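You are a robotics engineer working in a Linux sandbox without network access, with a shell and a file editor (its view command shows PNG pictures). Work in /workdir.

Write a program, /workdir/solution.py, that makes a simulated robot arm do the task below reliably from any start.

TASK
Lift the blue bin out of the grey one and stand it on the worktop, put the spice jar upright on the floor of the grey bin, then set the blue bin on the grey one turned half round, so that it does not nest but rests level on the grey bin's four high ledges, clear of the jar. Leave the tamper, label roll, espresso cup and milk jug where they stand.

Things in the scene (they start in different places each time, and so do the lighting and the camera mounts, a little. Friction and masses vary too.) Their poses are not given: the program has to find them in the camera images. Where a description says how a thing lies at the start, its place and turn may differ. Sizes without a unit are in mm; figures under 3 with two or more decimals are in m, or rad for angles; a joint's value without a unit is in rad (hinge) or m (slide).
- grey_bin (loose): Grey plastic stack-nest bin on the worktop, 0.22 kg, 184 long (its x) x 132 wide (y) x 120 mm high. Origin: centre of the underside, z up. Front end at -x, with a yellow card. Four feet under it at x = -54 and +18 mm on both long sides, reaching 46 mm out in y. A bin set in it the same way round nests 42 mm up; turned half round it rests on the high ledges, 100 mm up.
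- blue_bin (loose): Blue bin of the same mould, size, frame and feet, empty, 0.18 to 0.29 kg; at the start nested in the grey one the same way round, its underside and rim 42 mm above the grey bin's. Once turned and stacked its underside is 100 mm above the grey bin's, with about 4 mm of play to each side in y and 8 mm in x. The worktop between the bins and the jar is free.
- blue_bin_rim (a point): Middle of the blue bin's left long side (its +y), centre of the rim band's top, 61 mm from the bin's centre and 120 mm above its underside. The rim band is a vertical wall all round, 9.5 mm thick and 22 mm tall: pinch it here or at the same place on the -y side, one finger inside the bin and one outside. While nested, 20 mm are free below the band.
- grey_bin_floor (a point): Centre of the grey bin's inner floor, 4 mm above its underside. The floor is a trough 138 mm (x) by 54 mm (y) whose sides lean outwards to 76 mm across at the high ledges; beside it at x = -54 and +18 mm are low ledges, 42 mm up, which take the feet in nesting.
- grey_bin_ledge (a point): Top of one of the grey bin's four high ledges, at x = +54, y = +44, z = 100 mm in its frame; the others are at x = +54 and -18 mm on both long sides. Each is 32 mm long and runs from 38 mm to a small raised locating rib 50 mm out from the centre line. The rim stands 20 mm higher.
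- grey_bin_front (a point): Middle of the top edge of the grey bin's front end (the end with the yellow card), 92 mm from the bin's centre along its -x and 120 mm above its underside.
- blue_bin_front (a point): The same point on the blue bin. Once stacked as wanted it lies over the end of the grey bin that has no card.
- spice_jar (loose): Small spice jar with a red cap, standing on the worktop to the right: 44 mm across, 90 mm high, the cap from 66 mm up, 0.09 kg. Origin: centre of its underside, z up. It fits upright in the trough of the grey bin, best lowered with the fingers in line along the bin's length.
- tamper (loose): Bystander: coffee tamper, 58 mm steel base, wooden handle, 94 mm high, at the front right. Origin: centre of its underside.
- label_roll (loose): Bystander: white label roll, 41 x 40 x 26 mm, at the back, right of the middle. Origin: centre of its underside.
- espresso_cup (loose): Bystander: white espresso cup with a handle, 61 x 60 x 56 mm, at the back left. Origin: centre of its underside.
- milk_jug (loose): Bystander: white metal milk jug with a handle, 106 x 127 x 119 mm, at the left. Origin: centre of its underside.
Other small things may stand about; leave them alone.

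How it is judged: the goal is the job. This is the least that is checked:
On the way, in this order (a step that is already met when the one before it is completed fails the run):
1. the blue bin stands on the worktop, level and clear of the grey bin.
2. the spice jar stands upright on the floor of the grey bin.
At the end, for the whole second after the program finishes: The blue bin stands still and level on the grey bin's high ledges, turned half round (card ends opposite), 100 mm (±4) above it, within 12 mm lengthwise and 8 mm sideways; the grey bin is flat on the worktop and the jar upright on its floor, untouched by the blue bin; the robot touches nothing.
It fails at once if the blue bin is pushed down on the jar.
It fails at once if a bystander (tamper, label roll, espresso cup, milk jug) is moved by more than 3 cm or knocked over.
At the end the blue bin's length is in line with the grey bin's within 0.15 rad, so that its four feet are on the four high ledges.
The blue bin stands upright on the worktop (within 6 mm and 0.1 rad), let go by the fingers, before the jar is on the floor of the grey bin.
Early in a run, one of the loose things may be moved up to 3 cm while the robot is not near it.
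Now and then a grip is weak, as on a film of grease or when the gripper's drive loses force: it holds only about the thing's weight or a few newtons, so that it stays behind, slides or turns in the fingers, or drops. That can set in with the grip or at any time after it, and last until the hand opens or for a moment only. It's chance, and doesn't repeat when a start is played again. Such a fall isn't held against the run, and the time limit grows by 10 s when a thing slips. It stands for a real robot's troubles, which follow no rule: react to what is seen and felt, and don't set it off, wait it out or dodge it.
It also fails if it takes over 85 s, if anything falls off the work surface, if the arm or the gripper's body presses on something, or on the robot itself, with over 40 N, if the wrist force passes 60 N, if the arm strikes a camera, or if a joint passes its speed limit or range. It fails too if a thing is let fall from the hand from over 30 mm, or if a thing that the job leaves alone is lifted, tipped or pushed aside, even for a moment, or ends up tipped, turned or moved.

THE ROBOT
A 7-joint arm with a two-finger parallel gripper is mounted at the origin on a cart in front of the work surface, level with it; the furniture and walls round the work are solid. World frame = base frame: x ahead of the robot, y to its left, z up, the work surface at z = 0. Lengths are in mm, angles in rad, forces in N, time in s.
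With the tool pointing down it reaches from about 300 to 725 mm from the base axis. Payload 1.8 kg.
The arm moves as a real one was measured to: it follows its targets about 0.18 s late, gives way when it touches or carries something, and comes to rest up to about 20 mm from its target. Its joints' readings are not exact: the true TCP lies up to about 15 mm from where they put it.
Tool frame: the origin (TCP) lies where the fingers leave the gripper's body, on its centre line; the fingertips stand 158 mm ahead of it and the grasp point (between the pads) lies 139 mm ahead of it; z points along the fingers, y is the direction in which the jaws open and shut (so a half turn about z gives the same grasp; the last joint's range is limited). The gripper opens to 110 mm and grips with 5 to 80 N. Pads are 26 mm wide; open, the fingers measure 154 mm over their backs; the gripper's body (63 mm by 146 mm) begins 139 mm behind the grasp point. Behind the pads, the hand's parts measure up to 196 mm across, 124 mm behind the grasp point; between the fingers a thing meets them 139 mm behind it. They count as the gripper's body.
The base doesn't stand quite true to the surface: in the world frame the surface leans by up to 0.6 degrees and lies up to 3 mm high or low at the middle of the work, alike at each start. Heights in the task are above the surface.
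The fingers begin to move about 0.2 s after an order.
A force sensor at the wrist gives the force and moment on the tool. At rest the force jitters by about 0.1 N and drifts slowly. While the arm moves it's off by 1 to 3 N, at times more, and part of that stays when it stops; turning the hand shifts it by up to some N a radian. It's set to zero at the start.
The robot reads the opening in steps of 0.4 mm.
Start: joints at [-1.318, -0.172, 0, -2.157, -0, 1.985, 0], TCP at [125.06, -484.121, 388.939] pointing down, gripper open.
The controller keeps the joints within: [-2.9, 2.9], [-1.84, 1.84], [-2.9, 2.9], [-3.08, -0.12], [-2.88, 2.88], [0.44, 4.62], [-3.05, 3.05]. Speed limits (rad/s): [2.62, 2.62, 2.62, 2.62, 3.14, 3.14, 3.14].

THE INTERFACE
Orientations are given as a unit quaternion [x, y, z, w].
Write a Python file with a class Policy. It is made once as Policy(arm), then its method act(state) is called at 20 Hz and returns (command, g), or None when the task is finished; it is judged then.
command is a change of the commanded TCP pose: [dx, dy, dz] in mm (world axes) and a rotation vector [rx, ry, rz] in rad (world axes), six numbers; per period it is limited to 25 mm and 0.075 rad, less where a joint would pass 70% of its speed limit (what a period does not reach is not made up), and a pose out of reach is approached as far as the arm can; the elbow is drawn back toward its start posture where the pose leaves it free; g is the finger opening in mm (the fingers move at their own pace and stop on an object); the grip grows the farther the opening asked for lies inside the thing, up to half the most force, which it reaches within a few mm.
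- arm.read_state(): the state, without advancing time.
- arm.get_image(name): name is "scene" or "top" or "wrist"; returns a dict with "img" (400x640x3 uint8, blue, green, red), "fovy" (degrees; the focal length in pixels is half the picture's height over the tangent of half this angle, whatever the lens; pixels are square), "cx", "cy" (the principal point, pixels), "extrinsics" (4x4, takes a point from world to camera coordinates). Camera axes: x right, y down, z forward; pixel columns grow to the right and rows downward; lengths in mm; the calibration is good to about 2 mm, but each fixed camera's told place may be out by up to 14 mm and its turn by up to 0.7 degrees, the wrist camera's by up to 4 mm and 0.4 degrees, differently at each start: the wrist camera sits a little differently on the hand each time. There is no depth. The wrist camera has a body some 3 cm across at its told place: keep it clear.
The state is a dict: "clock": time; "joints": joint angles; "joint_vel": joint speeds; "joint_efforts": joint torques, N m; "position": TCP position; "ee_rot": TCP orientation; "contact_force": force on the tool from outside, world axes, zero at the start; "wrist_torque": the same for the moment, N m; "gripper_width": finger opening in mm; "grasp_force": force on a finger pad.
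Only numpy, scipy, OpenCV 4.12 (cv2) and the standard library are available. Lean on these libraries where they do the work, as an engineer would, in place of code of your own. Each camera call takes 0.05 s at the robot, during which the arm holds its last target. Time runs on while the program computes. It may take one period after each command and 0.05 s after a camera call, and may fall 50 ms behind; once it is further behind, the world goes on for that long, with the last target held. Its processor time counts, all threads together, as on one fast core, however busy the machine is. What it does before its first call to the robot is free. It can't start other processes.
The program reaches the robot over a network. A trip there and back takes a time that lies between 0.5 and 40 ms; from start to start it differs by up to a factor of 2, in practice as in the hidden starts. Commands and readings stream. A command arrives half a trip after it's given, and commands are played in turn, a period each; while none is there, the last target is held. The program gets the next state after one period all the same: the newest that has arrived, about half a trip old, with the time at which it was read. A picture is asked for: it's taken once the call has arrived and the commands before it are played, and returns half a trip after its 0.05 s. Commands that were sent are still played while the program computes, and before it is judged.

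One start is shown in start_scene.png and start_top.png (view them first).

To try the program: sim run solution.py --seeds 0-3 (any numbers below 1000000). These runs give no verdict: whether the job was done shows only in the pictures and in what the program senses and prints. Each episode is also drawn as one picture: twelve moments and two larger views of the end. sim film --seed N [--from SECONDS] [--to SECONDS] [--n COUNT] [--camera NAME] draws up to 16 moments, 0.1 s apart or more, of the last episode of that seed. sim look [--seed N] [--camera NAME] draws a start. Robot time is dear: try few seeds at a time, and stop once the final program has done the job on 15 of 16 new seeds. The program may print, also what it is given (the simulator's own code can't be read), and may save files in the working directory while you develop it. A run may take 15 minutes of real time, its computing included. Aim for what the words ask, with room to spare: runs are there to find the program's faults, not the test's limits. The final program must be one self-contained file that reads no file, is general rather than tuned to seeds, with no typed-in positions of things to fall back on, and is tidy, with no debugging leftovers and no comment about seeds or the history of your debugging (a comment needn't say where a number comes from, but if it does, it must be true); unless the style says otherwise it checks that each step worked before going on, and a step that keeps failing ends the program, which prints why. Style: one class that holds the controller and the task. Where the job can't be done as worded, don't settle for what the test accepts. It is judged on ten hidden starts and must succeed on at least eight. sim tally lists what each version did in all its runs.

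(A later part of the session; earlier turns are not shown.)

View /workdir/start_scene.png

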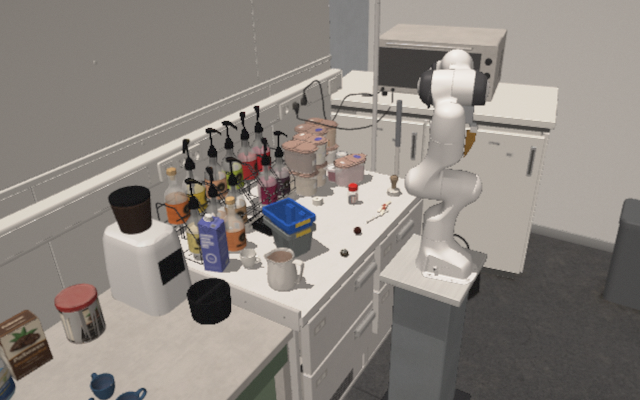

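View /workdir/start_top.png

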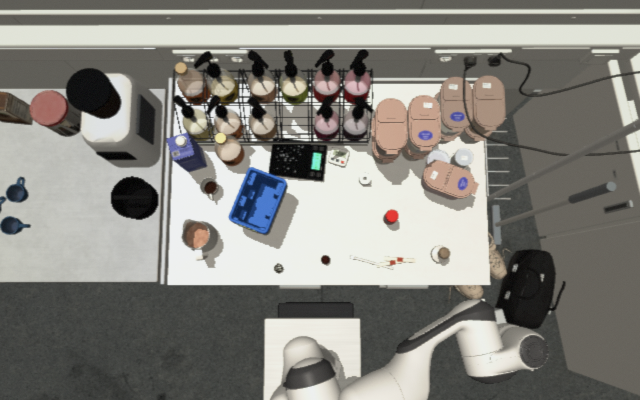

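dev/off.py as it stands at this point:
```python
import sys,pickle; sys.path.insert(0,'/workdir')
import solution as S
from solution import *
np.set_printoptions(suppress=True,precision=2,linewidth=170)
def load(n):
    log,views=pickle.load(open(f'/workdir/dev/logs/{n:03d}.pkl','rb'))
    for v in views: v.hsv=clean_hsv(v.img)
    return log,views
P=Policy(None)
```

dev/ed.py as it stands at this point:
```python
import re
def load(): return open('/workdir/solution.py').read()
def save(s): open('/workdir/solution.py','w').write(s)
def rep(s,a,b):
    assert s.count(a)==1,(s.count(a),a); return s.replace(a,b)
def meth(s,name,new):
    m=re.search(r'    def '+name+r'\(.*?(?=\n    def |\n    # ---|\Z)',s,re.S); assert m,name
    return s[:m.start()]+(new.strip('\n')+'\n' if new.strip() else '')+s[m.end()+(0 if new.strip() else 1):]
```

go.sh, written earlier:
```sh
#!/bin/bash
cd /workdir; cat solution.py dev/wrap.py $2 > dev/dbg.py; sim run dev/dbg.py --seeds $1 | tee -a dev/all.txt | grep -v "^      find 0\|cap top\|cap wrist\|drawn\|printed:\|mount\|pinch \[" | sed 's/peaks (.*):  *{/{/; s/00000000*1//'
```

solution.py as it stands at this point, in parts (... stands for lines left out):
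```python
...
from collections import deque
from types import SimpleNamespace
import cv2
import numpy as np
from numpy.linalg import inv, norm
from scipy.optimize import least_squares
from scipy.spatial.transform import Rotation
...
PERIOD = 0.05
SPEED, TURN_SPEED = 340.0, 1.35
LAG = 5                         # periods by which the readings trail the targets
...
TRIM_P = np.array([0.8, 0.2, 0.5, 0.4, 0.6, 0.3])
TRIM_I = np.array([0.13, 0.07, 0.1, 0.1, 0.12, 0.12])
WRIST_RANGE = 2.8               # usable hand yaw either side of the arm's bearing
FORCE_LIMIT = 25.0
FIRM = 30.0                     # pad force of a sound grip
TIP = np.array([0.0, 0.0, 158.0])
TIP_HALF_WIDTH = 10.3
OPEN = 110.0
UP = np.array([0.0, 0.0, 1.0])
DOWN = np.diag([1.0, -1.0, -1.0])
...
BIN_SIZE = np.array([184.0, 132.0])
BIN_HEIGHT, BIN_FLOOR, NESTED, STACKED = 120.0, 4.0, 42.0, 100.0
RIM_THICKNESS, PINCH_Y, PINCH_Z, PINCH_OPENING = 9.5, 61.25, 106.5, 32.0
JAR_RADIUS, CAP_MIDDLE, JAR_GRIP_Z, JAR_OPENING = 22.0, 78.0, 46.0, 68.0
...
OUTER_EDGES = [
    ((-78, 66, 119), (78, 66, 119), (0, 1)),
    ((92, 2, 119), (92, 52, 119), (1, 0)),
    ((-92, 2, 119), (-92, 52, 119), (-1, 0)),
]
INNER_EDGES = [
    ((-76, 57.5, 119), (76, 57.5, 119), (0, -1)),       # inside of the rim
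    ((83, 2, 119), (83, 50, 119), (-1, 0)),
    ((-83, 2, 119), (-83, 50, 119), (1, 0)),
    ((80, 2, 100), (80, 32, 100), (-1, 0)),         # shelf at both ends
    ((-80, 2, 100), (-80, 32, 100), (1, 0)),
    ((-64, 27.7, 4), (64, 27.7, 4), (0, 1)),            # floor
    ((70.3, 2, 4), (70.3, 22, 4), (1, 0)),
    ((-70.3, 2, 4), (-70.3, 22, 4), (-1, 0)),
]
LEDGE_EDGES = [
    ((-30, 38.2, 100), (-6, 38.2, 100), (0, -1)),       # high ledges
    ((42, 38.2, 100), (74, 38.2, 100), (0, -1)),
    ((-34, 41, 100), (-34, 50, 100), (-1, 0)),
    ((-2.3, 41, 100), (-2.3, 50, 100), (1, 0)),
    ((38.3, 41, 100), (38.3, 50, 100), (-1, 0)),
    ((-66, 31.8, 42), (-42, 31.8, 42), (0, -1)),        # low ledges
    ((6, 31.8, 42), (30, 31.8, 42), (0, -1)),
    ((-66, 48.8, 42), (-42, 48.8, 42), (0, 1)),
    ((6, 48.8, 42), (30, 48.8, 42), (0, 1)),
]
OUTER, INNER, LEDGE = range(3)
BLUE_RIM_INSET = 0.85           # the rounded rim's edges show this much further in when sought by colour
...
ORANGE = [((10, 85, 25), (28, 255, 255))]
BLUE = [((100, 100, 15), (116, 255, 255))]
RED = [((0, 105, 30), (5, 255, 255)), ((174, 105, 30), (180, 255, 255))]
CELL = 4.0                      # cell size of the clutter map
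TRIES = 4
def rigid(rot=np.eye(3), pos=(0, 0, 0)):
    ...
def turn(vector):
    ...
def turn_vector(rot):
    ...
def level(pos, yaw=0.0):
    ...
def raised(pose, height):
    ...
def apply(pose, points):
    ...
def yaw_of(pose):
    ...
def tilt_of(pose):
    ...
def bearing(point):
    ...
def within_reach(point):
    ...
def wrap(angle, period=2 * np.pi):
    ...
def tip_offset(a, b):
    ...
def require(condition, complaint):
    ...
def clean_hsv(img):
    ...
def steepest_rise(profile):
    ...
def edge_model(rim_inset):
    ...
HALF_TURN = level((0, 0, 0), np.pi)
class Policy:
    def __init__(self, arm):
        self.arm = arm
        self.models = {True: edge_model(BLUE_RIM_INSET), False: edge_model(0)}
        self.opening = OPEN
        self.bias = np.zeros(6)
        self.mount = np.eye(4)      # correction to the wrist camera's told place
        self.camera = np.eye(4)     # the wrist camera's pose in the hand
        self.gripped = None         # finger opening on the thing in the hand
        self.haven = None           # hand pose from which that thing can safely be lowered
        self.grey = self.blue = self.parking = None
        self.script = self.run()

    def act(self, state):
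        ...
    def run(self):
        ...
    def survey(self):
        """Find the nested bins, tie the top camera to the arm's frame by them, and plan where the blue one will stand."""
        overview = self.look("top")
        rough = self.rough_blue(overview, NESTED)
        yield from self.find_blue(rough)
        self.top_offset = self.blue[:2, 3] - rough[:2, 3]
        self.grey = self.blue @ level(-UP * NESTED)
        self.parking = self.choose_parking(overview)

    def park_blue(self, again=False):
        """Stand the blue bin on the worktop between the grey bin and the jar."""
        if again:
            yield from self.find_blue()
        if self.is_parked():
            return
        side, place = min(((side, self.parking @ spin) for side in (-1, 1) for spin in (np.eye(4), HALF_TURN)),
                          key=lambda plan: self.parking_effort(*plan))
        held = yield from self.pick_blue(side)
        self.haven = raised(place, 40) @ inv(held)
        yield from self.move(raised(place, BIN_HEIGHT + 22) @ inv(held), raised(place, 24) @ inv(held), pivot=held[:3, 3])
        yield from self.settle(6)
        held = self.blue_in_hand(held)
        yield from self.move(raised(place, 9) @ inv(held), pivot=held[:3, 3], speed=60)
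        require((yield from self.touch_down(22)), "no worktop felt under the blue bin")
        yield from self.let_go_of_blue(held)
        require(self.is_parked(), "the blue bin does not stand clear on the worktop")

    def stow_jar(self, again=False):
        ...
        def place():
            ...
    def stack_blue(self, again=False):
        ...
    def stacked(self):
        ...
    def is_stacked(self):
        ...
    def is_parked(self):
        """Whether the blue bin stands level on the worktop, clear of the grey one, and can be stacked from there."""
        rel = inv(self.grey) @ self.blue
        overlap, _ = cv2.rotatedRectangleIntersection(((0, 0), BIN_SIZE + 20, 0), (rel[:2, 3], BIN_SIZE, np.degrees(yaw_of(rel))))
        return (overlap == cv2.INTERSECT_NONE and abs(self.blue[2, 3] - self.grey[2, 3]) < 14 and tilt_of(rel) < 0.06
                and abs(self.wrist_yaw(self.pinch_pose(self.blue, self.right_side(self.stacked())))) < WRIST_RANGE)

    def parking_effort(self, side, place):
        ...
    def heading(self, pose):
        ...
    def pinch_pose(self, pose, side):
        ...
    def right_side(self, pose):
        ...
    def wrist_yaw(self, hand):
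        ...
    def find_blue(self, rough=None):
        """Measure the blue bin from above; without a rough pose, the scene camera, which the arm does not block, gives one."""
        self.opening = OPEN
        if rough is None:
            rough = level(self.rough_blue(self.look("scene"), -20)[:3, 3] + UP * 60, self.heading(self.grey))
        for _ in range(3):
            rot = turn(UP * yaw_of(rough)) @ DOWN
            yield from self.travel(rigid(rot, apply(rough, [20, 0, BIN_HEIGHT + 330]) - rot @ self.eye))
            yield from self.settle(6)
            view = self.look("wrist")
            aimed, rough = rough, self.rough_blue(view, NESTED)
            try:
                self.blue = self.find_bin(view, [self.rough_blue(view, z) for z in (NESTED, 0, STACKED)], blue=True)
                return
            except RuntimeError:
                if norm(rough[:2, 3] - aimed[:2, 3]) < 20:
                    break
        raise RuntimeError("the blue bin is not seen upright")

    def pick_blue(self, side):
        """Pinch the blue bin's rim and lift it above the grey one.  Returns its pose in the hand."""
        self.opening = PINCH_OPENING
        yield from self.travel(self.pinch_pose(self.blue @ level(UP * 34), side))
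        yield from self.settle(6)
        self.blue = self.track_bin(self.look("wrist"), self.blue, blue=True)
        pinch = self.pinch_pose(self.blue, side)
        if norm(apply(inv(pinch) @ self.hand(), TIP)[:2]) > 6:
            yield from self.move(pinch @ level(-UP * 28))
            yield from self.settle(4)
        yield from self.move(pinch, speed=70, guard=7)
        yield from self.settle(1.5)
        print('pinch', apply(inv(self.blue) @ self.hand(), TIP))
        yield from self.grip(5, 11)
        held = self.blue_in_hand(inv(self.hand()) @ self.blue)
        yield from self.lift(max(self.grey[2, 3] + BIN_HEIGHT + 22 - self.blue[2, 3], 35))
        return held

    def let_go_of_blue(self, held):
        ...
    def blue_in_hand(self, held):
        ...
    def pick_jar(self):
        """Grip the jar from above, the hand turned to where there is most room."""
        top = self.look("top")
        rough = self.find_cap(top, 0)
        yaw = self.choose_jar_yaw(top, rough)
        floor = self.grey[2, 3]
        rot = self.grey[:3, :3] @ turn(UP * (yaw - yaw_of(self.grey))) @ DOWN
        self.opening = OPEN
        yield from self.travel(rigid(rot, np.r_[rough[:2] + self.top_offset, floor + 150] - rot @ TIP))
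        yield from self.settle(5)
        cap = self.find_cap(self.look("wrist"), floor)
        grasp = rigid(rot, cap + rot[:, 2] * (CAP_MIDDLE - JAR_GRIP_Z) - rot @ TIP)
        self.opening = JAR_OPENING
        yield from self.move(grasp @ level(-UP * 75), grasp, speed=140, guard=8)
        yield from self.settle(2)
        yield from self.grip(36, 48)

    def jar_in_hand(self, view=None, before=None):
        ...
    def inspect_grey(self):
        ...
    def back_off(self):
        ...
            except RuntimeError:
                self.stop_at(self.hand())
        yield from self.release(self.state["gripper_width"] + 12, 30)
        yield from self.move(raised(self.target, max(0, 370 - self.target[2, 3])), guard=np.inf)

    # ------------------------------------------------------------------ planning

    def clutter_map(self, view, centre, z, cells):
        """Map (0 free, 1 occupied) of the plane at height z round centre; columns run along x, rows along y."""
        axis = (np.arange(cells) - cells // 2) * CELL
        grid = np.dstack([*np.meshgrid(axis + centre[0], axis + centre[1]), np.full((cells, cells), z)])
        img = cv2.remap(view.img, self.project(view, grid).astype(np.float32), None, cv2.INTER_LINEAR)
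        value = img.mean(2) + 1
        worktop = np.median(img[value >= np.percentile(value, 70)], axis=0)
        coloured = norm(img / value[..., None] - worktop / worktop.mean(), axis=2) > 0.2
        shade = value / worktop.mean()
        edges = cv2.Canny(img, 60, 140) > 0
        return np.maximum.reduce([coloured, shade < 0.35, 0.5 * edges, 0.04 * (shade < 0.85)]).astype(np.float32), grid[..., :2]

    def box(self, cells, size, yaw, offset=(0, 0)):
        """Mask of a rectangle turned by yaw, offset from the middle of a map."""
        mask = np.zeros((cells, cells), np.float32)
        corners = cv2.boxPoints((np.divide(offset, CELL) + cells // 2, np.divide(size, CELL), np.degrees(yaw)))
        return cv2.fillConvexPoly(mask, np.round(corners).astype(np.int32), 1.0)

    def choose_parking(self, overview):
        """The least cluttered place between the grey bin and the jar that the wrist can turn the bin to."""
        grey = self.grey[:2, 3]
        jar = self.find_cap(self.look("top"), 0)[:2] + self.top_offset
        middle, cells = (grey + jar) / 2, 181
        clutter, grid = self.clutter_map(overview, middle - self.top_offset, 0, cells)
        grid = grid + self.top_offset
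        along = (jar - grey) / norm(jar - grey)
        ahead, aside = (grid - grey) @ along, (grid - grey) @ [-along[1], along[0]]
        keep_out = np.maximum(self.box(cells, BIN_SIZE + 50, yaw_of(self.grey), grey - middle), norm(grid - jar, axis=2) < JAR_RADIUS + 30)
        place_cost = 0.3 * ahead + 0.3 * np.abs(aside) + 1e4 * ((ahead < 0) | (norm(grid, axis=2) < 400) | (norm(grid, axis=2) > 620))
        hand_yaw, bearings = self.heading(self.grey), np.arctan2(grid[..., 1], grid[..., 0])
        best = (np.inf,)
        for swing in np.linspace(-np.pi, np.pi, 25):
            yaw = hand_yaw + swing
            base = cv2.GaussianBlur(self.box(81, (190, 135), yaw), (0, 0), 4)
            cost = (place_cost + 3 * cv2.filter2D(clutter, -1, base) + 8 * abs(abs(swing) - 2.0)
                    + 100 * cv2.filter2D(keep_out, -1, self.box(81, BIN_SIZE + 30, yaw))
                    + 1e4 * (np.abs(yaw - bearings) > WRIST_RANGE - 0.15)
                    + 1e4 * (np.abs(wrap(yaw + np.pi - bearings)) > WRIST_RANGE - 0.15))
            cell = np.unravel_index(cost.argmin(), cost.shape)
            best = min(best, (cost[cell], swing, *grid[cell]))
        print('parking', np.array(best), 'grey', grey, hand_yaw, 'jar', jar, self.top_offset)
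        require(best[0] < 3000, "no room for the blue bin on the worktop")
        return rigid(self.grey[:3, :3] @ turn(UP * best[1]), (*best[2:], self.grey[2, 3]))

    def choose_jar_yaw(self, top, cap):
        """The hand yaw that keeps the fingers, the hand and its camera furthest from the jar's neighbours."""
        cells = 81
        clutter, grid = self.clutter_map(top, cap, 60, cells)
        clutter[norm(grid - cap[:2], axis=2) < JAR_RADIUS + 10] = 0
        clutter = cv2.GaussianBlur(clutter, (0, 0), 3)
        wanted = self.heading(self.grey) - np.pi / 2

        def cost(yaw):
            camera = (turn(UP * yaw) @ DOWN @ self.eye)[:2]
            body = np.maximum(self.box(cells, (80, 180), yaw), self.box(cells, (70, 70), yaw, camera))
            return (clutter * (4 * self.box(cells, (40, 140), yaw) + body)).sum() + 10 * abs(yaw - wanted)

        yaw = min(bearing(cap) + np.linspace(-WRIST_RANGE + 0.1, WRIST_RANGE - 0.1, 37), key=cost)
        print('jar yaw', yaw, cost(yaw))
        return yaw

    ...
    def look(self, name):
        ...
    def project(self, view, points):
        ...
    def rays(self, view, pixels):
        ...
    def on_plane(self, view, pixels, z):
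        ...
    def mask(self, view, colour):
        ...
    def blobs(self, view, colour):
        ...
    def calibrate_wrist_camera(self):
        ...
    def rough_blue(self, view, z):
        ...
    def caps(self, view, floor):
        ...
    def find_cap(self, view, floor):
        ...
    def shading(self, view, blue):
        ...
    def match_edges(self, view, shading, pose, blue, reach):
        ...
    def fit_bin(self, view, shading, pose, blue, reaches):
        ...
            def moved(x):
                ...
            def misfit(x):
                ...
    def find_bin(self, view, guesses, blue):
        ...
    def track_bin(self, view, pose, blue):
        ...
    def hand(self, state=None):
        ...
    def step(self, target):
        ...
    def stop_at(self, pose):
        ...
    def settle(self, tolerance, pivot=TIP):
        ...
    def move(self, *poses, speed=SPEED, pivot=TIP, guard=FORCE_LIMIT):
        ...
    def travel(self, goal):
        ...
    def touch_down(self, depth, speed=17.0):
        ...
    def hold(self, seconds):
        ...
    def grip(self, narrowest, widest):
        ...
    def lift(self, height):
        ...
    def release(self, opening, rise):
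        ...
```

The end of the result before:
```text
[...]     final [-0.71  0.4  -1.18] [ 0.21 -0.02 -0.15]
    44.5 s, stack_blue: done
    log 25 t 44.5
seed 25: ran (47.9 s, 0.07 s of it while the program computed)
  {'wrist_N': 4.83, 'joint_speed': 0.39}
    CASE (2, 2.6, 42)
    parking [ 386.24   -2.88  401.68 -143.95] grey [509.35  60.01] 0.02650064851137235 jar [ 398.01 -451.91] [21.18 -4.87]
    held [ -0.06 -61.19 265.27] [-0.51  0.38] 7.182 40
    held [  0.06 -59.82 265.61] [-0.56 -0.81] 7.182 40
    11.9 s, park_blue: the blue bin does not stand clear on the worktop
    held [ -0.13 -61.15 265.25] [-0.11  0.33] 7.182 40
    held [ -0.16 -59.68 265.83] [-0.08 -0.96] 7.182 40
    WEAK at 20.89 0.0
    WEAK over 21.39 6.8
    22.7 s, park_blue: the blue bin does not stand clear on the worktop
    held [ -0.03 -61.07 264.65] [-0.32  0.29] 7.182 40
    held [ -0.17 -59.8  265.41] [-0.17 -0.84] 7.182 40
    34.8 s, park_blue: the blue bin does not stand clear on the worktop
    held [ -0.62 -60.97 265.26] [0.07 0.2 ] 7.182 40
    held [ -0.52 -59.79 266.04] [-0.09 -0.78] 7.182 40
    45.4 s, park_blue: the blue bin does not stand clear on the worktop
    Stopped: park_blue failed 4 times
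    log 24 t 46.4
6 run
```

```bash
cd /workdir; grep -A14 "^seed 25" dev/all.txt | cut -c1-150; python3 - <<'E'
import sys; sys.path.insert(0,'/workdir/dev')
from off import *
ims=[]
for n in (24,23):
    log,V=load(n); v=V[1]
    cl,grid=P.clutter_map(v,(480,-100),0,181)
    c=cv2.cvtColor((cl*255).astype(np.uint8),cv2.COLOR_GRAY2BGR); c=cv2.resize(c.transpose(1,0,2)[::-1,::-1].copy(),(600,600),interpolation=0)
    w=[x for x in V if x.name=='wrist'][5]
    ims.append(np.hstack([cv2.resize(v.img[80:320,200:460],(650,600),interpolation=cv2.INTER_CUBIC),c,np.vstack([w.img,np.zeros((200,640,3),np.uint8)])]))
cv2.imwrite('/workdir/m.png',np.vstack(ims))
E
```

View /workdir/m.png

```text
seed 25: ran (47.9 s, 0.07 s of it while the program computed)
  peaks (forces smoothed over 0.04 s; joint_speed as a share of its limit): {'wrist_N': 4.83, 'joint_speed': 0.39}
  printed:
    CASE (2, 2.6, 42)
    mount [ 2.74 -0.86 -0.5 ]
      find 0 blue [508.54  60.51  44.67] [-1.92  1.17] 0.027 0.89 0.97
    cap top [ 376.83 -447.04] [35.9  39.81]
    parking [ 386.24   -2.88  401.68 -143.95] grey [509.35  60.01] 0.02650064851137235 jar [ 398.01 -451.91] [21.18 -4.87]
      find 0 blue [506.71  62.24  43.33] [-0.89  0.72] 0.034 0.81 0.84
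    pinch [  0.53 -61.01 107.41]
      find 0 blue [506.86  62.34  43.13] [-1.3   0.36] 0.036 0.76 0.86
    held [ -0.06 -61.19 265.27] [-0.51  0.38] 7.182000000000001 40
      find 0 blue [ 400.26 -146.35   21.11] [-1.13  2.81] 0.283 0.76 0.91
    held [  0.06 -59.82 265.61] [-0.56 -0.81] 7.182000000000001 40
      find 0 blue [ 400.42 -146.44    5.06] [5.86 2.76] 0.266 0.82 0.96
--
seed 25 drawn, picture: /workdir/pics/film_27_25.png
6 run
```

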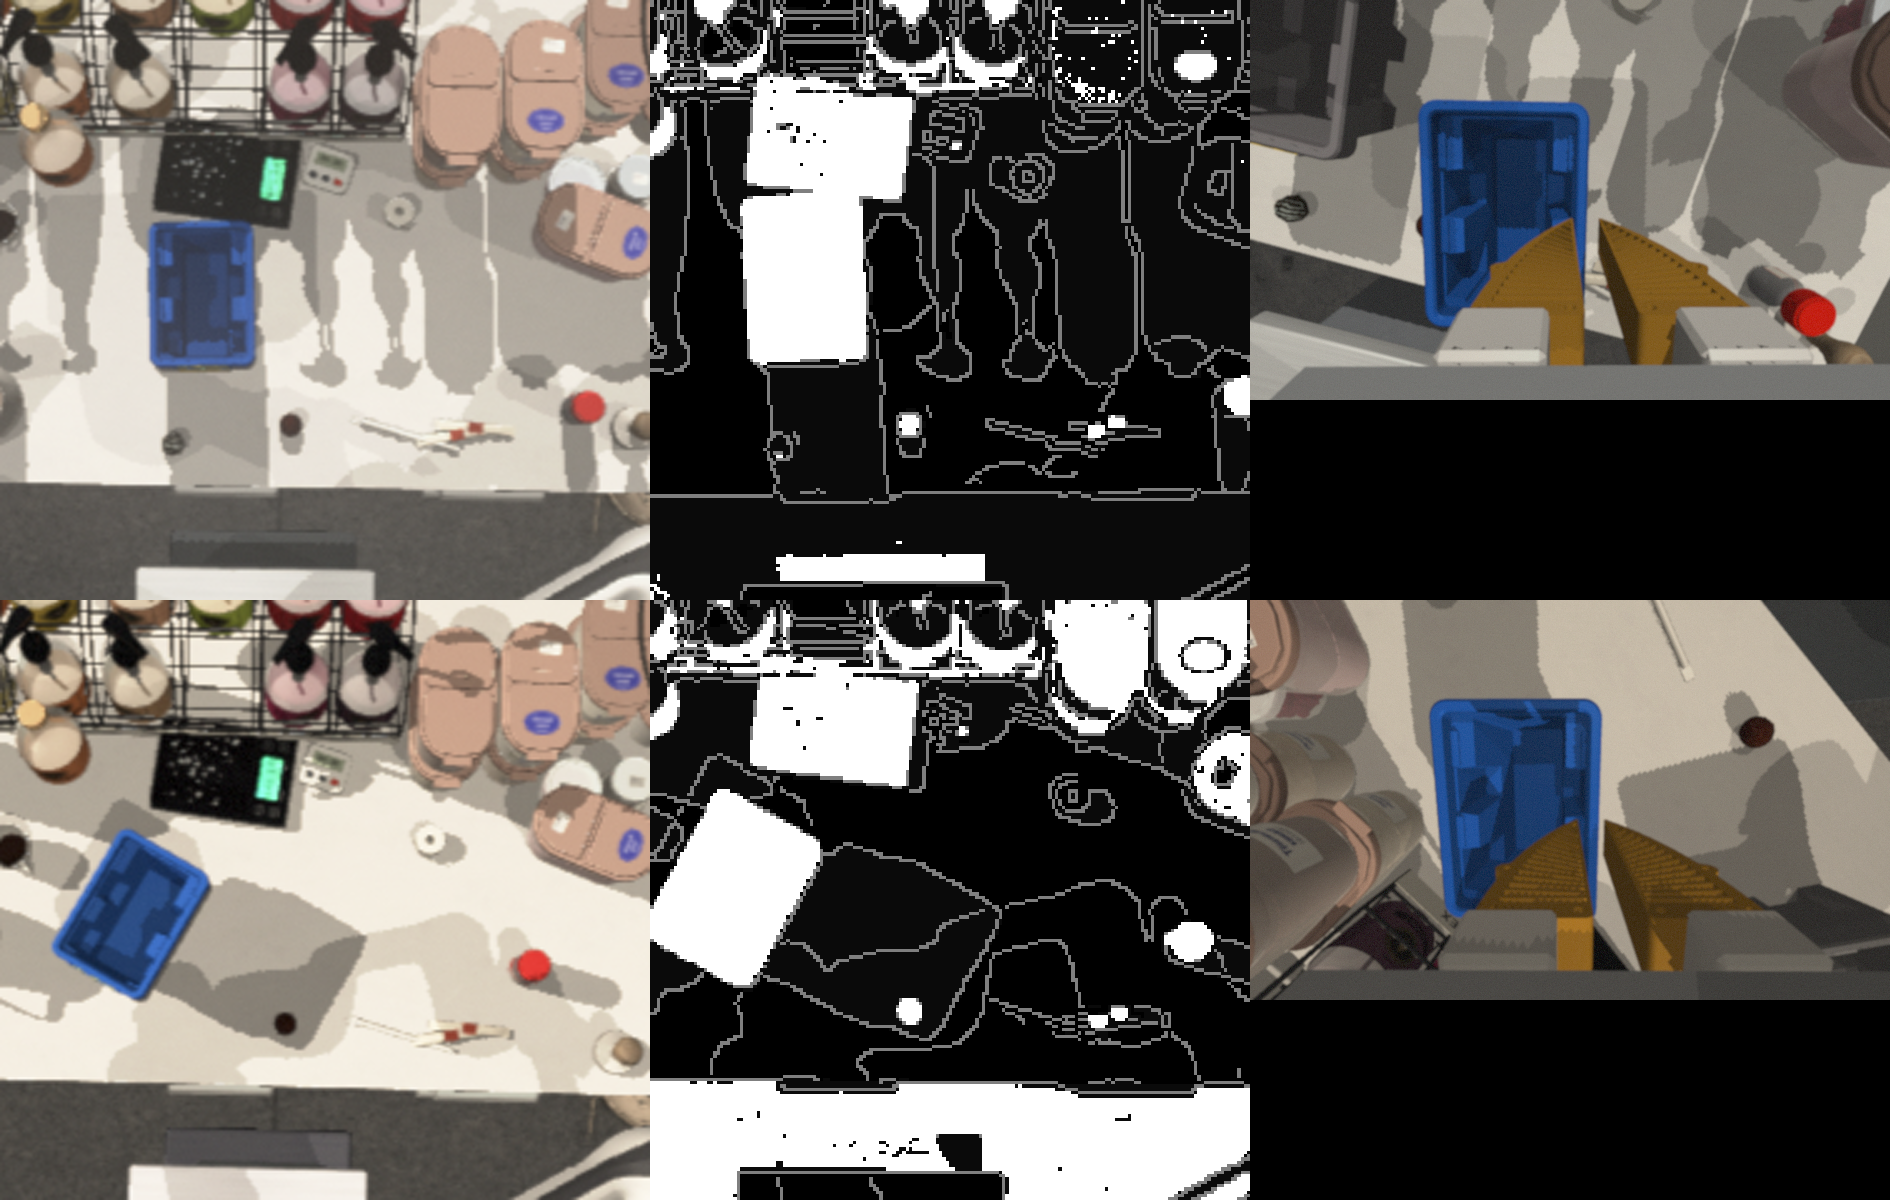

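```bash
cd /workdir; cat > dev/p5.py <<'E'
from ed import *
s=load()
s=meth(s,'clutter_map','''
    def clutter_map(self, view, centre, z, cells):
        """Map (0 free, 1 occupied) of the plane at height z round centre; columns run along x, rows along y.

        Shadows are broad, pale and colourless; things are coloured, dark, or show fine dark lines.
        """
        saturation, value = view.hsv[..., 1], view.hsv[..., 2].astype(np.float32)
        lines = cv2.morphologyEx(value, cv2.MORPH_BLACKHAT, cv2.getStructuringElement(cv2.MORPH_ELLIPSE, (5, 5))) / (value + 20)
        clutter = np.maximum.reduce([np.clip((saturation - 45.0) / 20, 0, 1), value < 85, np.clip((lines - 0.025) / 0.04, 0, 1)])
        axis = (np.arange(cells) - cells // 2) * CELL
        grid = np.dstack([*np.meshgrid(axis + centre[0], axis + centre[1]), np.full((cells, cells), z)])
        pixels = self.project(view, grid).astype(np.float32)
        return cv2.remap(clutter.astype(np.float32), pixels, None, cv2.INTER_LINEAR), grid[..., :2]
''')
s=meth(s,'choose_parking','''
    def parking_places(self, overview, jar):
        """Places for the blue bin between the grey bin and the jar, the least cluttered first."""
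        grey = self.grey[:2, 3]
        middle, cells = (grey + jar) / 2, 181
        clutter, grid = self.clutter_map(overview, middle - self.top_offset, 0, cells)
        clutter[self.box(cells, BIN_SIZE + 30, yaw_of(self.grey), grey - middle) > 0] = 0
        grid = grid + self.top_offset
        along = (jar - grey) / norm(jar - grey)
        ahead, aside, reach = (grid - grey) @ along, (grid - grey) @ [-along[1], along[0]], norm(grid, axis=2)
        keep_out = np.maximum(self.box(cells, BIN_SIZE + 50, yaw_of(self.grey), grey - middle), norm(grid - jar, axis=2) < JAR_RADIUS + 30)
        place_cost = 0.3 * ahead + (aside / 10) ** 2 + BARRED * ((ahead < 0) | (reach < 400) | (reach > 620))
        swings, costs = np.linspace(-np.pi, np.pi, 25), []
        for swing in swings:
            yaw = self.heading(self.grey) + swing
            wrist = yaw - np.arctan2(grid[..., 1], grid[..., 0])
            base = cv2.GaussianBlur(self.box(91, (200, 150), yaw), (0, 0), 5)
            costs.append(place_cost + 3 * cv2.filter2D(clutter, -1, base) + 8 * abs(abs(swing) - 2.0)
                         + 100 * cv2.filter2D(keep_out, -1, self.box(91, BIN_SIZE + 30, yaw))
                         + BARRED * (np.maximum(np.abs(wrist), np.abs(wrap(wrist + np.pi))) > WRIST_RANGE - 0.15))
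        costs = np.array(costs)
        while costs.min() < BARRED / 3:
            turned, *cell = np.unravel_index(costs.argmin(), costs.shape)
            place = grid[tuple(cell)]
            print('parking', round(costs.min()), round(swings[turned], 2), place, 'grey', grey, round(yaw_of(self.grey), 2), 'jar', jar, self.top_offset)
            yield rigid(self.grey[:3, :3] @ turn(UP * swings[turned]), (*place, self.grey[2, 3]))
            costs[:, norm(grid - place, axis=2) < 45] = BARRED

    def next_parking(self):
        self.parking = next(self.parkings, None)
        require(self.parking is not None, "no room for the blue bin on the worktop")
''')
s=rep(s,"TRIES = 4","BARRED = 1e4                    # cost of a place that cannot be used\nTRIES = 4")
s=rep(s,"        self.parking = self.choose_parking(overview)\n",'''        jar = self.find_cap(self.look("top"), 0)[:2] + self.top_offset
        self.parkings = self.parking_places(overview, jar)
        self.next_parking()
''')
s=rep(s,'''        require(self.is_parked(), "the blue bin does not stand clear on the worktop")
''','''        if not self.is_parked():
            self.next_parking()
            raise RuntimeError("the blue bin does not stand level and clear on the worktop")
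''')
s=rep(s,"tilt_of(rel) < 0.06","tilt_of(rel) < 0.045")
s=rep(s,"self.grip(5, 11)","self.grip(4.5, 11)")
s=rep(s,"self.grip(36, 48)","self.grip(35, 48)")
save(s)
E
(cd dev; python3 p5.py); cat > dev/plan.py <<'E'
from off import *
import io,contextlib,time
ims=[]
for n in eval(sys.argv[1]):
    log,V=load(n); v=V[1]
    with contextlib.redirect_stdout(io.StringIO()):
        P.camera=inv(V[2].hand)@V[2].pose; P.eye=P.camera[:3,3]
        r=P.rough_blue(v,42); P.grey=raised(r,-42); P.top_offset=np.zeros(2); cap=P.find_cap(v,0); t=time.time()
        pk=next(P.parking_places(v,cap[:2])); t=time.time()-t; yaw=P.choose_jar_yaw(v,cap)
    cl,_=P.clutter_map(v,(480,-100),0,221); 
    im=v.img.copy(); ys,xs=np.nonzero(cl>.5); uv=P.project(v,np.c_[_[ys,xs],0*xs]).round().astype(int); ok=(uv>0).all(1)&(uv<[640,400]).all(1); im[uv[ok,1],uv[ok,0]]=(200,0,255)
    im=cv2.resize(im,None,fx=1.7,fy=1.7)
    def poly(T,hx,hy,c): cv2.polylines(im,[(P.project(v,apply(T,[[-hx,-hy,0],[hx,-hy,0],[hx,hy,0],[-hx,hy,0]]))*1.7).astype(np.int32)],True,c,1)
    poly(pk,73,46,(0,160,0)); poly(pk,92,66,(255,0,0)); J=level(np.r_[cap[:2],60],yaw); poly(J,15,62,(0,0,0)); poly(J@level((69,19,0)),12,12,(0,0,0))
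    ims.append(im[190:500,330:800])
print(t)
while len(ims)%4: ims.append(ims[0]*0)
cv2.imwrite('/workdir/m.png',np.vstack([np.hstack(ims[i:i+4]) for i in range(0,len(ims),4)]))
E
cd dev; python3 plan.py "range(4,26)"
```

View /workdir/m.png

```text
0.09395933151245117
```

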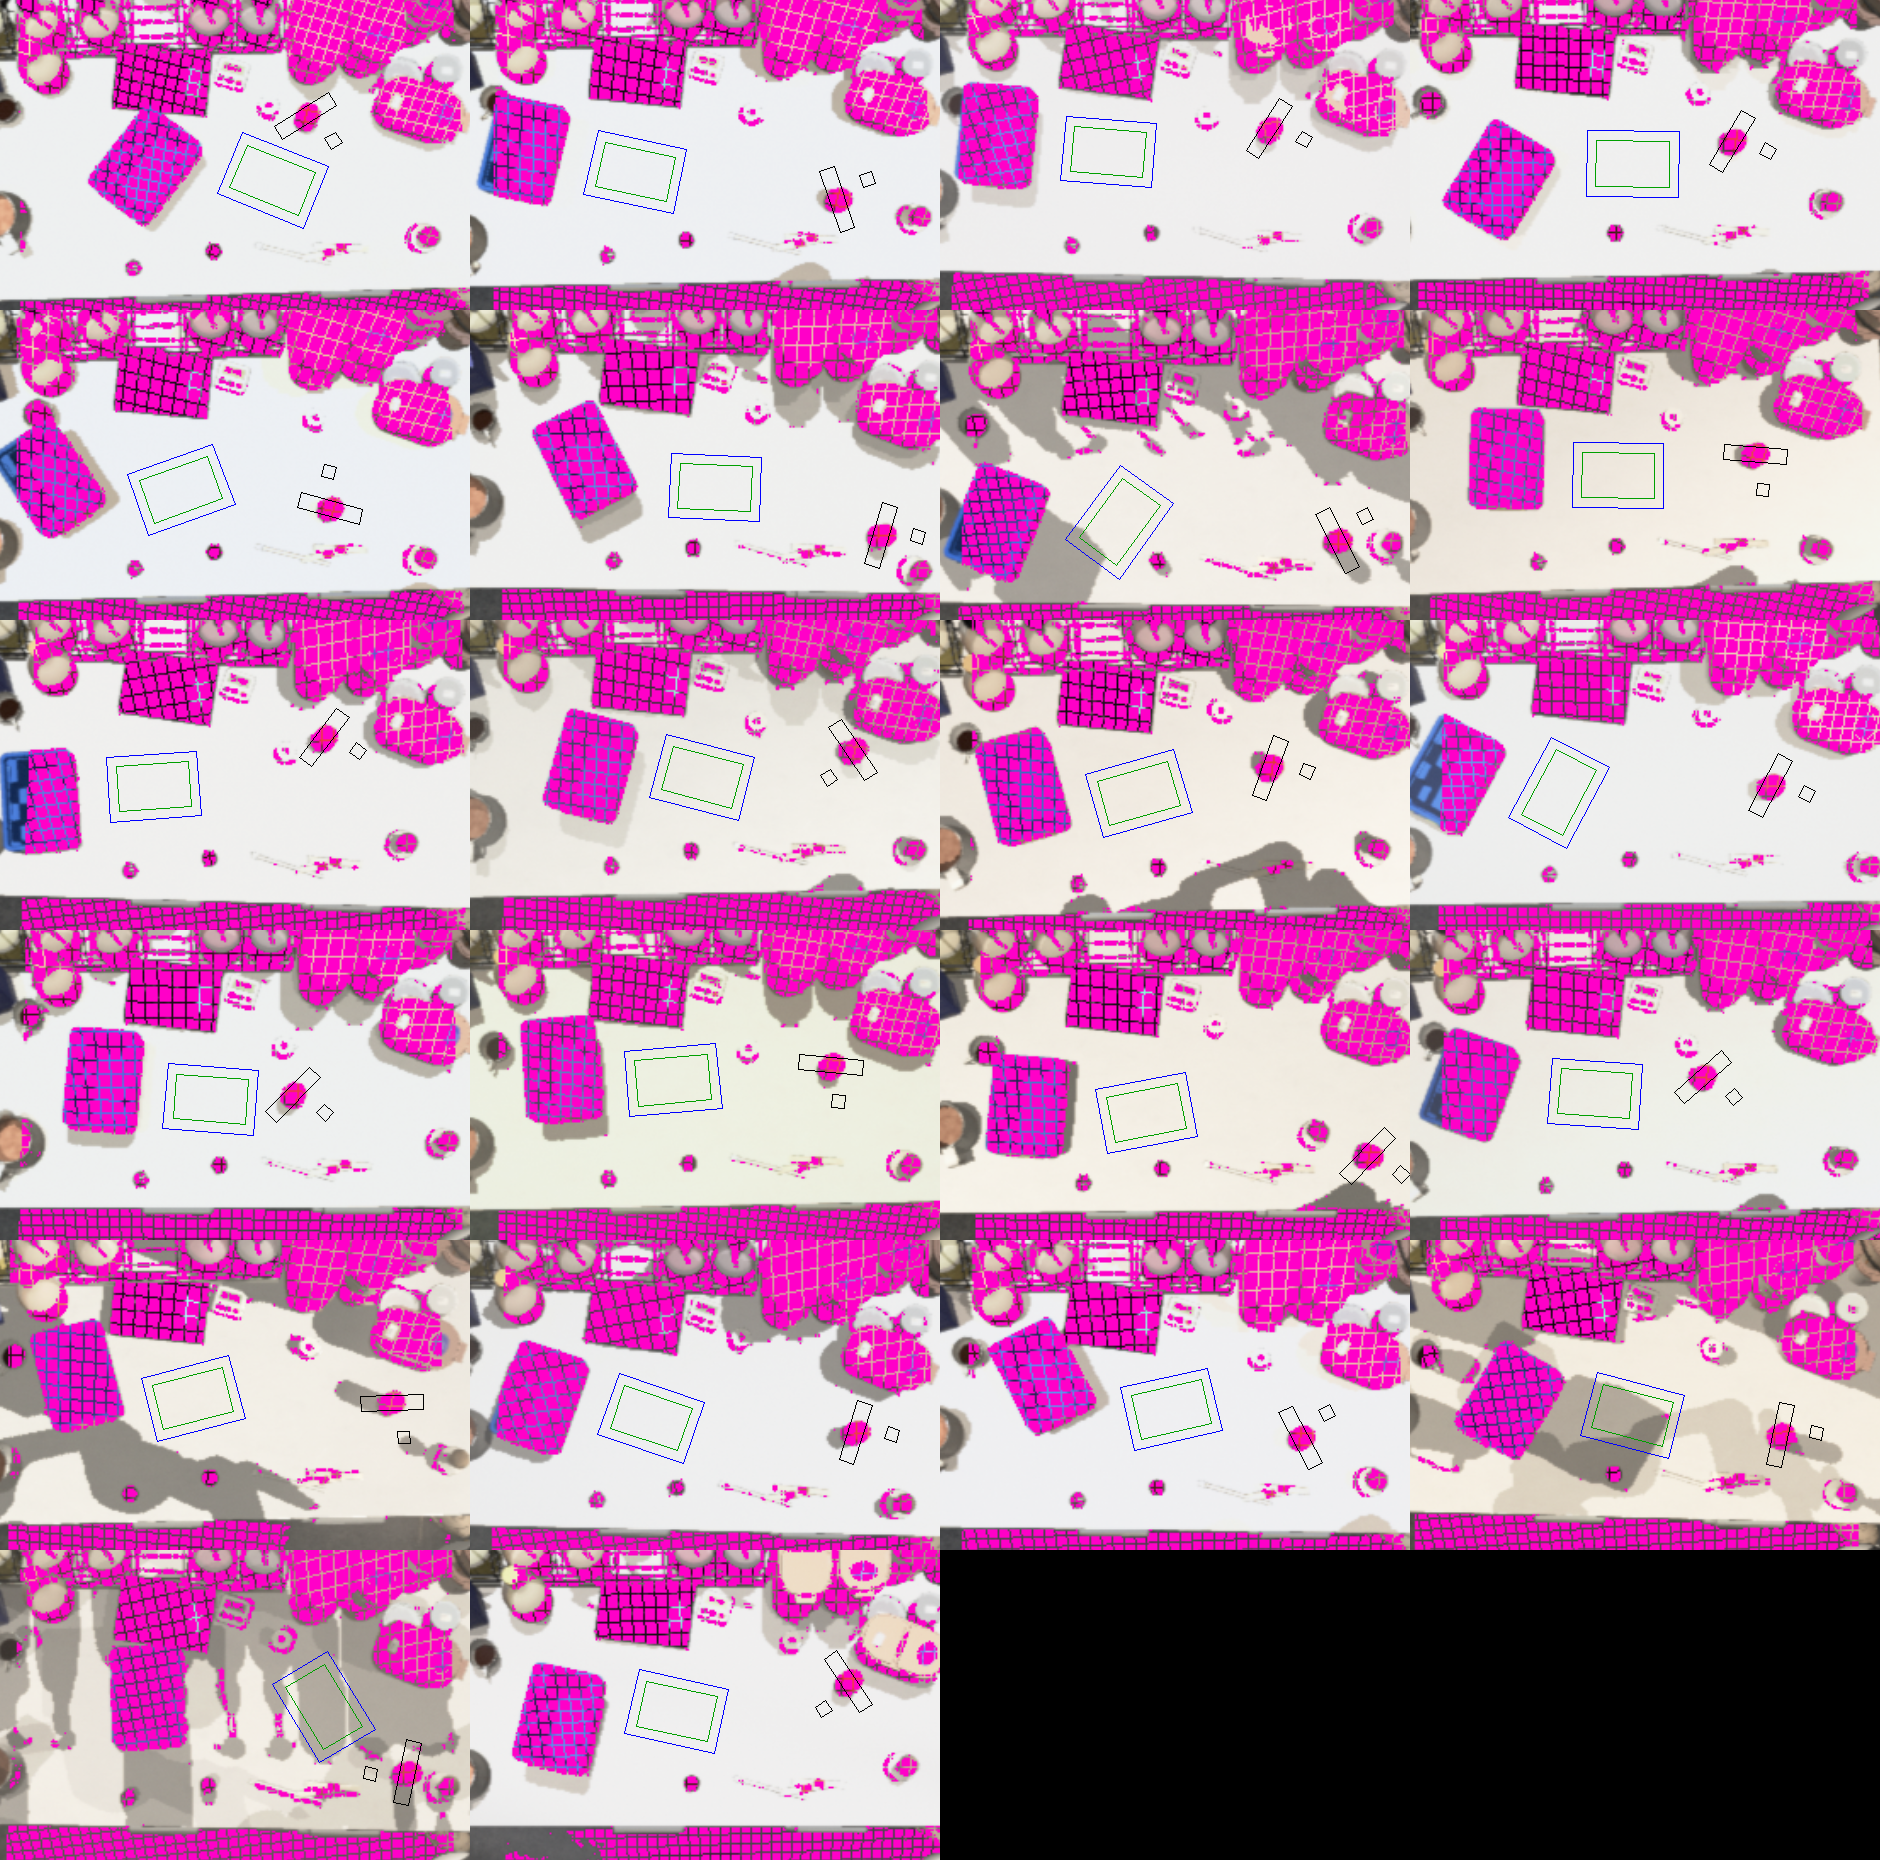

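```bash
cd /workdir; cat > dev/p6.py <<'E'
from ed import *
s=load()
s=rep(s,"(saturation - 45.0) / 20","(saturation - 38.0) / 15")
s=rep(s,'''        self.opening = OPEN
        yield from self.travel(rigid(rot, np.r_[rough[:2] + self.top_offset, floor + 150]''','''        self.opening = JAR_OPENING
        yield from self.travel(rigid(rot, np.r_[rough[:2] + self.top_offset, floor + 165]''')
s=rep(s,'''        self.opening = JAR_OPENING
        yield from self.move(grasp @ level(-UP * 75), grasp, speed=140, guard=8)''','''        yield from self.move(grasp @ level(-UP * 85), grasp, speed=150, guard=8)''')
s=rep(s,'''        clutter = cv2.GaussianBlur(clutter, (0, 0), 3)
''','''        clutter += self.box(cells, BIN_SIZE, yaw_of(self.blue), self.blue[:2, 3] - self.top_offset - cap[:2])
        clutter = cv2.GaussianBlur(clutter, (0, 0), 3.5)
''')
save(s)
E
(cd dev; python3 p6.py); echo "[(1,1.5,8.9),(1,2.3,8.9),(3,1.7,8.9),(3,2.4,8.9),(2,1.5,46),(2,2.9,46)]" > dev/cases.txt; rm -rf dev/case; mkdir dev/case; dev/go.sh 25-30 dev/weak.py
```

```text
seed 25: ran (60.23 s, 0.1 s of it while the program computed)
  {'wrist_N': 5.81, 'joint_speed': 0.45}
    CASE (1, 1.5, 8.9)
    parking 219 -2.62 [ 513.68 -291.95] grey [509.35  60.01] 0.03 jar [ 398.01 -451.91] [21.18 -4.87]
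    held [ -0.27 -61.27 265.03] [-0.25  0.43] 7.182 40
    WEAK at 8.95 8.7
      find 2 blue [ 524.55 -313.23   14.98] [-10.27  15.11] 0.546 0.7 0.61
    held [  0.29 -41.1  273.02] [ -0.97 -15.82] 9.072 8
    WEAK over 12.56 9.1
    13.5 s, park_blue: done
    jar yaw -1.7704992440633904 123.54618482772054
    weak 6.680285243073172
    jar [ -1.3   0.  204. ] 38.556 40
    jar [ -1.63   0.   204.  ] 38.556 40
    cap in grey [array([ 0.26, -4.82, 81.98])]
    31.1 s, stow_jar: done
    held [ -1.17 -61.09 265.64] [0.12 0.25] 5.67 40
    WEAK at 37.98 0.0
    38.0 s, stack_blue: the grip weakened
    WEAK over 38.03 0.8
    final [  10.14  328.93 -100.28] [   0.53    0.8  -247.1 ]
    cap in grey [array([ 0.31, -4.42, 81.97])]
    held [ -1.26 -60.99 265.33] [0.46 0.09] 5.67 40
    held [ -2.41 -50.88 270.29] [ 2.71 -8.14] 5.67 40
    held [ -2.34 -50.89 270.22] [ 2.67 -8.06] 5.67 40
    landed [-2.56  0.22  0.46] [-0.07  0.23 -0.12]
    final [-1.11 -0.11 -0.38] [-0.19  0.32 -1.21]
    58.7 s, stack_blue: done
    log 28 t 58.7
seed 26: ran (64.24 s, 0.55 s of it while the program computed)
  {'wrist_N': 5.67, 'joint_speed': 0.54}
    CASE (3, 2.4, 8.9)
    parking 77 -1.83 [506.27 -39.6 ] grey [556.81 204.01] 0.44 jar [ 431.73 -451.2 ] [ 25.61 -17.99]
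    held [  0.09 -61.89 264.29] [0.18 1.05] 7.182 40
    held [  0.34 -60.55 265.16] [-0.14 -0.29] 7.182 40
    14.7 s, park_blue: done
    jar yaw -0.9676762166036872 9.012291610240705
    jar [ -1.39   0.   204.  ] 40.068 40
    jar [ -1.71   0.   204.  ] 40.068 40
    cap in grey [array([ 0.68, -1.85, 81.98])]
    31.8 s, stow_jar: done
    held [ -2.03 -60.99 264.06] [0.61 0.29] 7.182 40
    WEAK at 39.56 9.8
    40.4 s, stack_blue: the blue bin is not seen where it should be
    WEAK over 40.98 9.1
    final [ 150.1   207.42 -102.66] [   1.04    0.34 -183.39]
    cap in grey [array([ 0.96, -2.11, 81.97])]
    held [ -2.55 -61.06 264.24] [0.67 0.33] 7.182 40
    held [ -2.71 -59.99 264.63] [ 0.87 -0.63] 7.182 40
    held [ -2.68 -60.02 264.64] [ 0.83 -0.58] 7.182 40
    landed [ 0.24 -0.52 -0.94] [-0.15  0.19 -0.05]
    final [ 1.36 -0.45 -0.41] [-0.14 -0.24 -0.17]
    62.7 s, stack_blue: done
    log 27 t 62.7
seed 27: ran (56.21 s, 0.58 s of it while the program computed)
  {'wrist_N': 11.94, 'joint_speed': 0.54}
    CASE (3, 1.7, 8.9)
    parking 71 -1.57 [501.55 -49.02] grey [505.45 157.26] -0.21 jar [ 529.65 -239.3 ] [ 5.08 -2.4 ]
    held [ -0.68 -61.03 265.18] [-0.25  0.11] 7.182 40
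    held [ -0.14 -58.97 266.1 ] [-0.72 -1.48] 7.182 40
    13.9 s, park_blue: done
    jar yaw -1.7741921274271173 9.004499158556813
    jar [ -1.62   0.   204.  ] 40.068 40
    jar [ -1.62   0.   204.  ] 40.068 40
    cap in grey [array([ 1.15, -2.6 , 81.98])]
    28.5 s, stow_jar: done
    held [ -1.39 -61.21 263.1 ] [1.01 0.15] 7.182 40
    WEAK at 35.53 9.9
      find 3 blue [496.65 136.63 135.04] [ 2.55 16.55] 2.933 0.75 0.68
    held [ -3.08 -43.09 270.17] [  2.06 -14.37] 9.072 10
    held [ -7.99 -47.84 269.4 ] [  6.18 -11.52] 9.072 7
    42.2 s, stack_blue: the blue bin is not seen where it should be
    WEAK over 42.76 9.1
    47.2 s, stack_blue: the blue bin is not seen upright
    50.5 s, stack_blue: the blue bin is not seen upright
    53.8 s, stack_blue: the blue bin is not seen upright
    Stopped: stack_blue failed 4 times
    log 26 t 54.7
seed 28: ran (99.17 s, 1.59 s of it while the program computed)
  {'wrist_N': 6.12, 'joint_speed': 0.54}
    CASE (1, 2.3, 8.9)
    parking 74 -1.57 [523.94  86.5 ] grey [538.05 291.23] -0.25 jar [ 565.84 -254.24] [ 20.4 -26.3]
    held [ -1.92 -61.36 264.93] [0.28 0.34] 7.182 40
    WEAK at 10.35 0.0
    10.3 s, park_blue: the grip weakened
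    WEAK over 10.4 0.4
    held [ -0.84 -61.15 265.44] [0.05 0.23] 5.67 40
    18.6 s, park_blue: the blue bin is not seen where it should be
    24.6 s, park_blue: done
    jar yaw -2.945839008879503 26.21742587436982
    jar [ -2.56   0.   204.  ] 38.556 40
    jar [ -2.56   0.   204.  ] 38.556 40
    cap in grey [array([ 2.88, -1.96, 81.95])]
    41.8 s, stow_jar: done
    held [  0.19 -61.25 264.74] [0.36 0.07] 6.048 40
    49.4 s, stack_blue: the blue bin is not seen where it should be
    final [-42.04 195.   -99.13] [  0.63  -0.18 156.79]
    cap in grey [array([ 2.85, -2.16, 81.95])]
    held [  0.17 -61.77 265.79] [0.11 0.51] 5.67 40
    WEAK at 63.86 22.4
    63.9 s, stack_blue: the grip weakened
    WEAK over 63.91 1.1
    final [-85.72 193.9  -99.9 ] [  0.79  -0.6  159.19]
    cap in grey [array([ 2.82, -2.11, 81.95])]
    held [ -0.14 -61.1  264.65] [0.29 0.56] 5.67 40
    76.5 s, stack_blue: the blue bin is not seen where it should be
    final [-40.86 194.1  -98.7 ] [  0.61  -0.37 156.18]
    cap in grey [array([ 2.94, -1.83, 81.95])]
    held [  0.22 -61.42 264.99] [0.26 0.2 ] 5.67 40
    held [  0.56 -49.37 270.68] [ 0.04 -9.82] 5.67 40
    held [  0.8  -48.52 270.01] [-0.21 -9.95] 5.67 40
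    landed [-0.42  1.27  0.31] [ 0.1   0.29 -0.33]
    final [-0.95  0.66 -3.27] [ 0.97 -0.18 -0.21]
    97.6 s, stack_blue: done
    log 31 t 97.6
seed 29: ran (32.5 s, 0.08 s of it while the program computed)
  {'wrist_N': 4.59, 'joint_speed': 0.37}
    CASE (2, 1.5, 46)
    parking 68 -1.57 [476.13  58.68] grey [500.69 259.2 ] -0.2 jar [ 403.57 -437.85] [23.53 -3.51]
    held [ -1.15 -61.05 264.94] [0.02 0.22] 7.182 40
    held [ -1.07 -59.97 265.59] [-0.05 -0.78] 7.182 40
    14.5 s, park_blue: done
    jar yaw -1.7519696052744311 9.744302993472393
    jar [ -0.68   0.   204.  ] 40.068 40
    WEAK at 22.54 0.3
    23.0 s, stow_jar: the thing slipped out of the fingers
    WEAK over 23.04 26.8
    cap in grey []
    26.6 s, stow_jar: the top camera sees no upright jar
    cap in grey []
    28.3 s, stow_jar: the top camera sees no upright jar
    cap in grey []
    30.0 s, stow_jar: the top camera sees no upright jar
    Stopped: stow_jar failed 4 times
    log 29 t 31.0
seed 30: ran (42.74 s, 0.08 s of it while the program computed)
  {'wrist_N': 4.09, 'joint_speed': 0.56}
    CASE (2, 2.9, 46)
    parking 170 -2.36 [ 444.24 -402.02] grey [511.65 103.18] 0.08 jar [ 456.84 -211.22] [23.52 -3.12]
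    held [ -0.03 -61.39 265.65] [-0.19  0.51] 7.182 40
    held [  0.15 -60.11 266.57] [-0.2  -0.58] 7.182 40
    14.1 s, park_blue: done
    jar yaw 1.0492754340606507 96.48140150399603
    jar [  2.84   0.   204.  ] 40.068 40
    WEAK at 23.65 0.2
    24.1 s, stow_jar: the thing slipped out of the fingers
    WEAK over 24.15 26.8
    cap in grey [array([-28.15,  -2.98,  82.51])]
    27.0 s, stow_jar: done
    held [  0.01 -61.4  264.98] [0.54 0.39] 7.182 40
    held [ -0.04 -60.13 265.17] [ 0.6  -0.52] 7.182 40
    held [ -0.02 -60.08 265.16] [ 0.54 -0.53] 7.182 40
    landed [0.16 0.29 0.7 ] [0.06 0.22 0.03]
    final [0.1  0.46 1.04] [ 0.06  0.35 -0.23]
    41.2 s, stack_blue: done
    log 30 t 41.2
6 run
```

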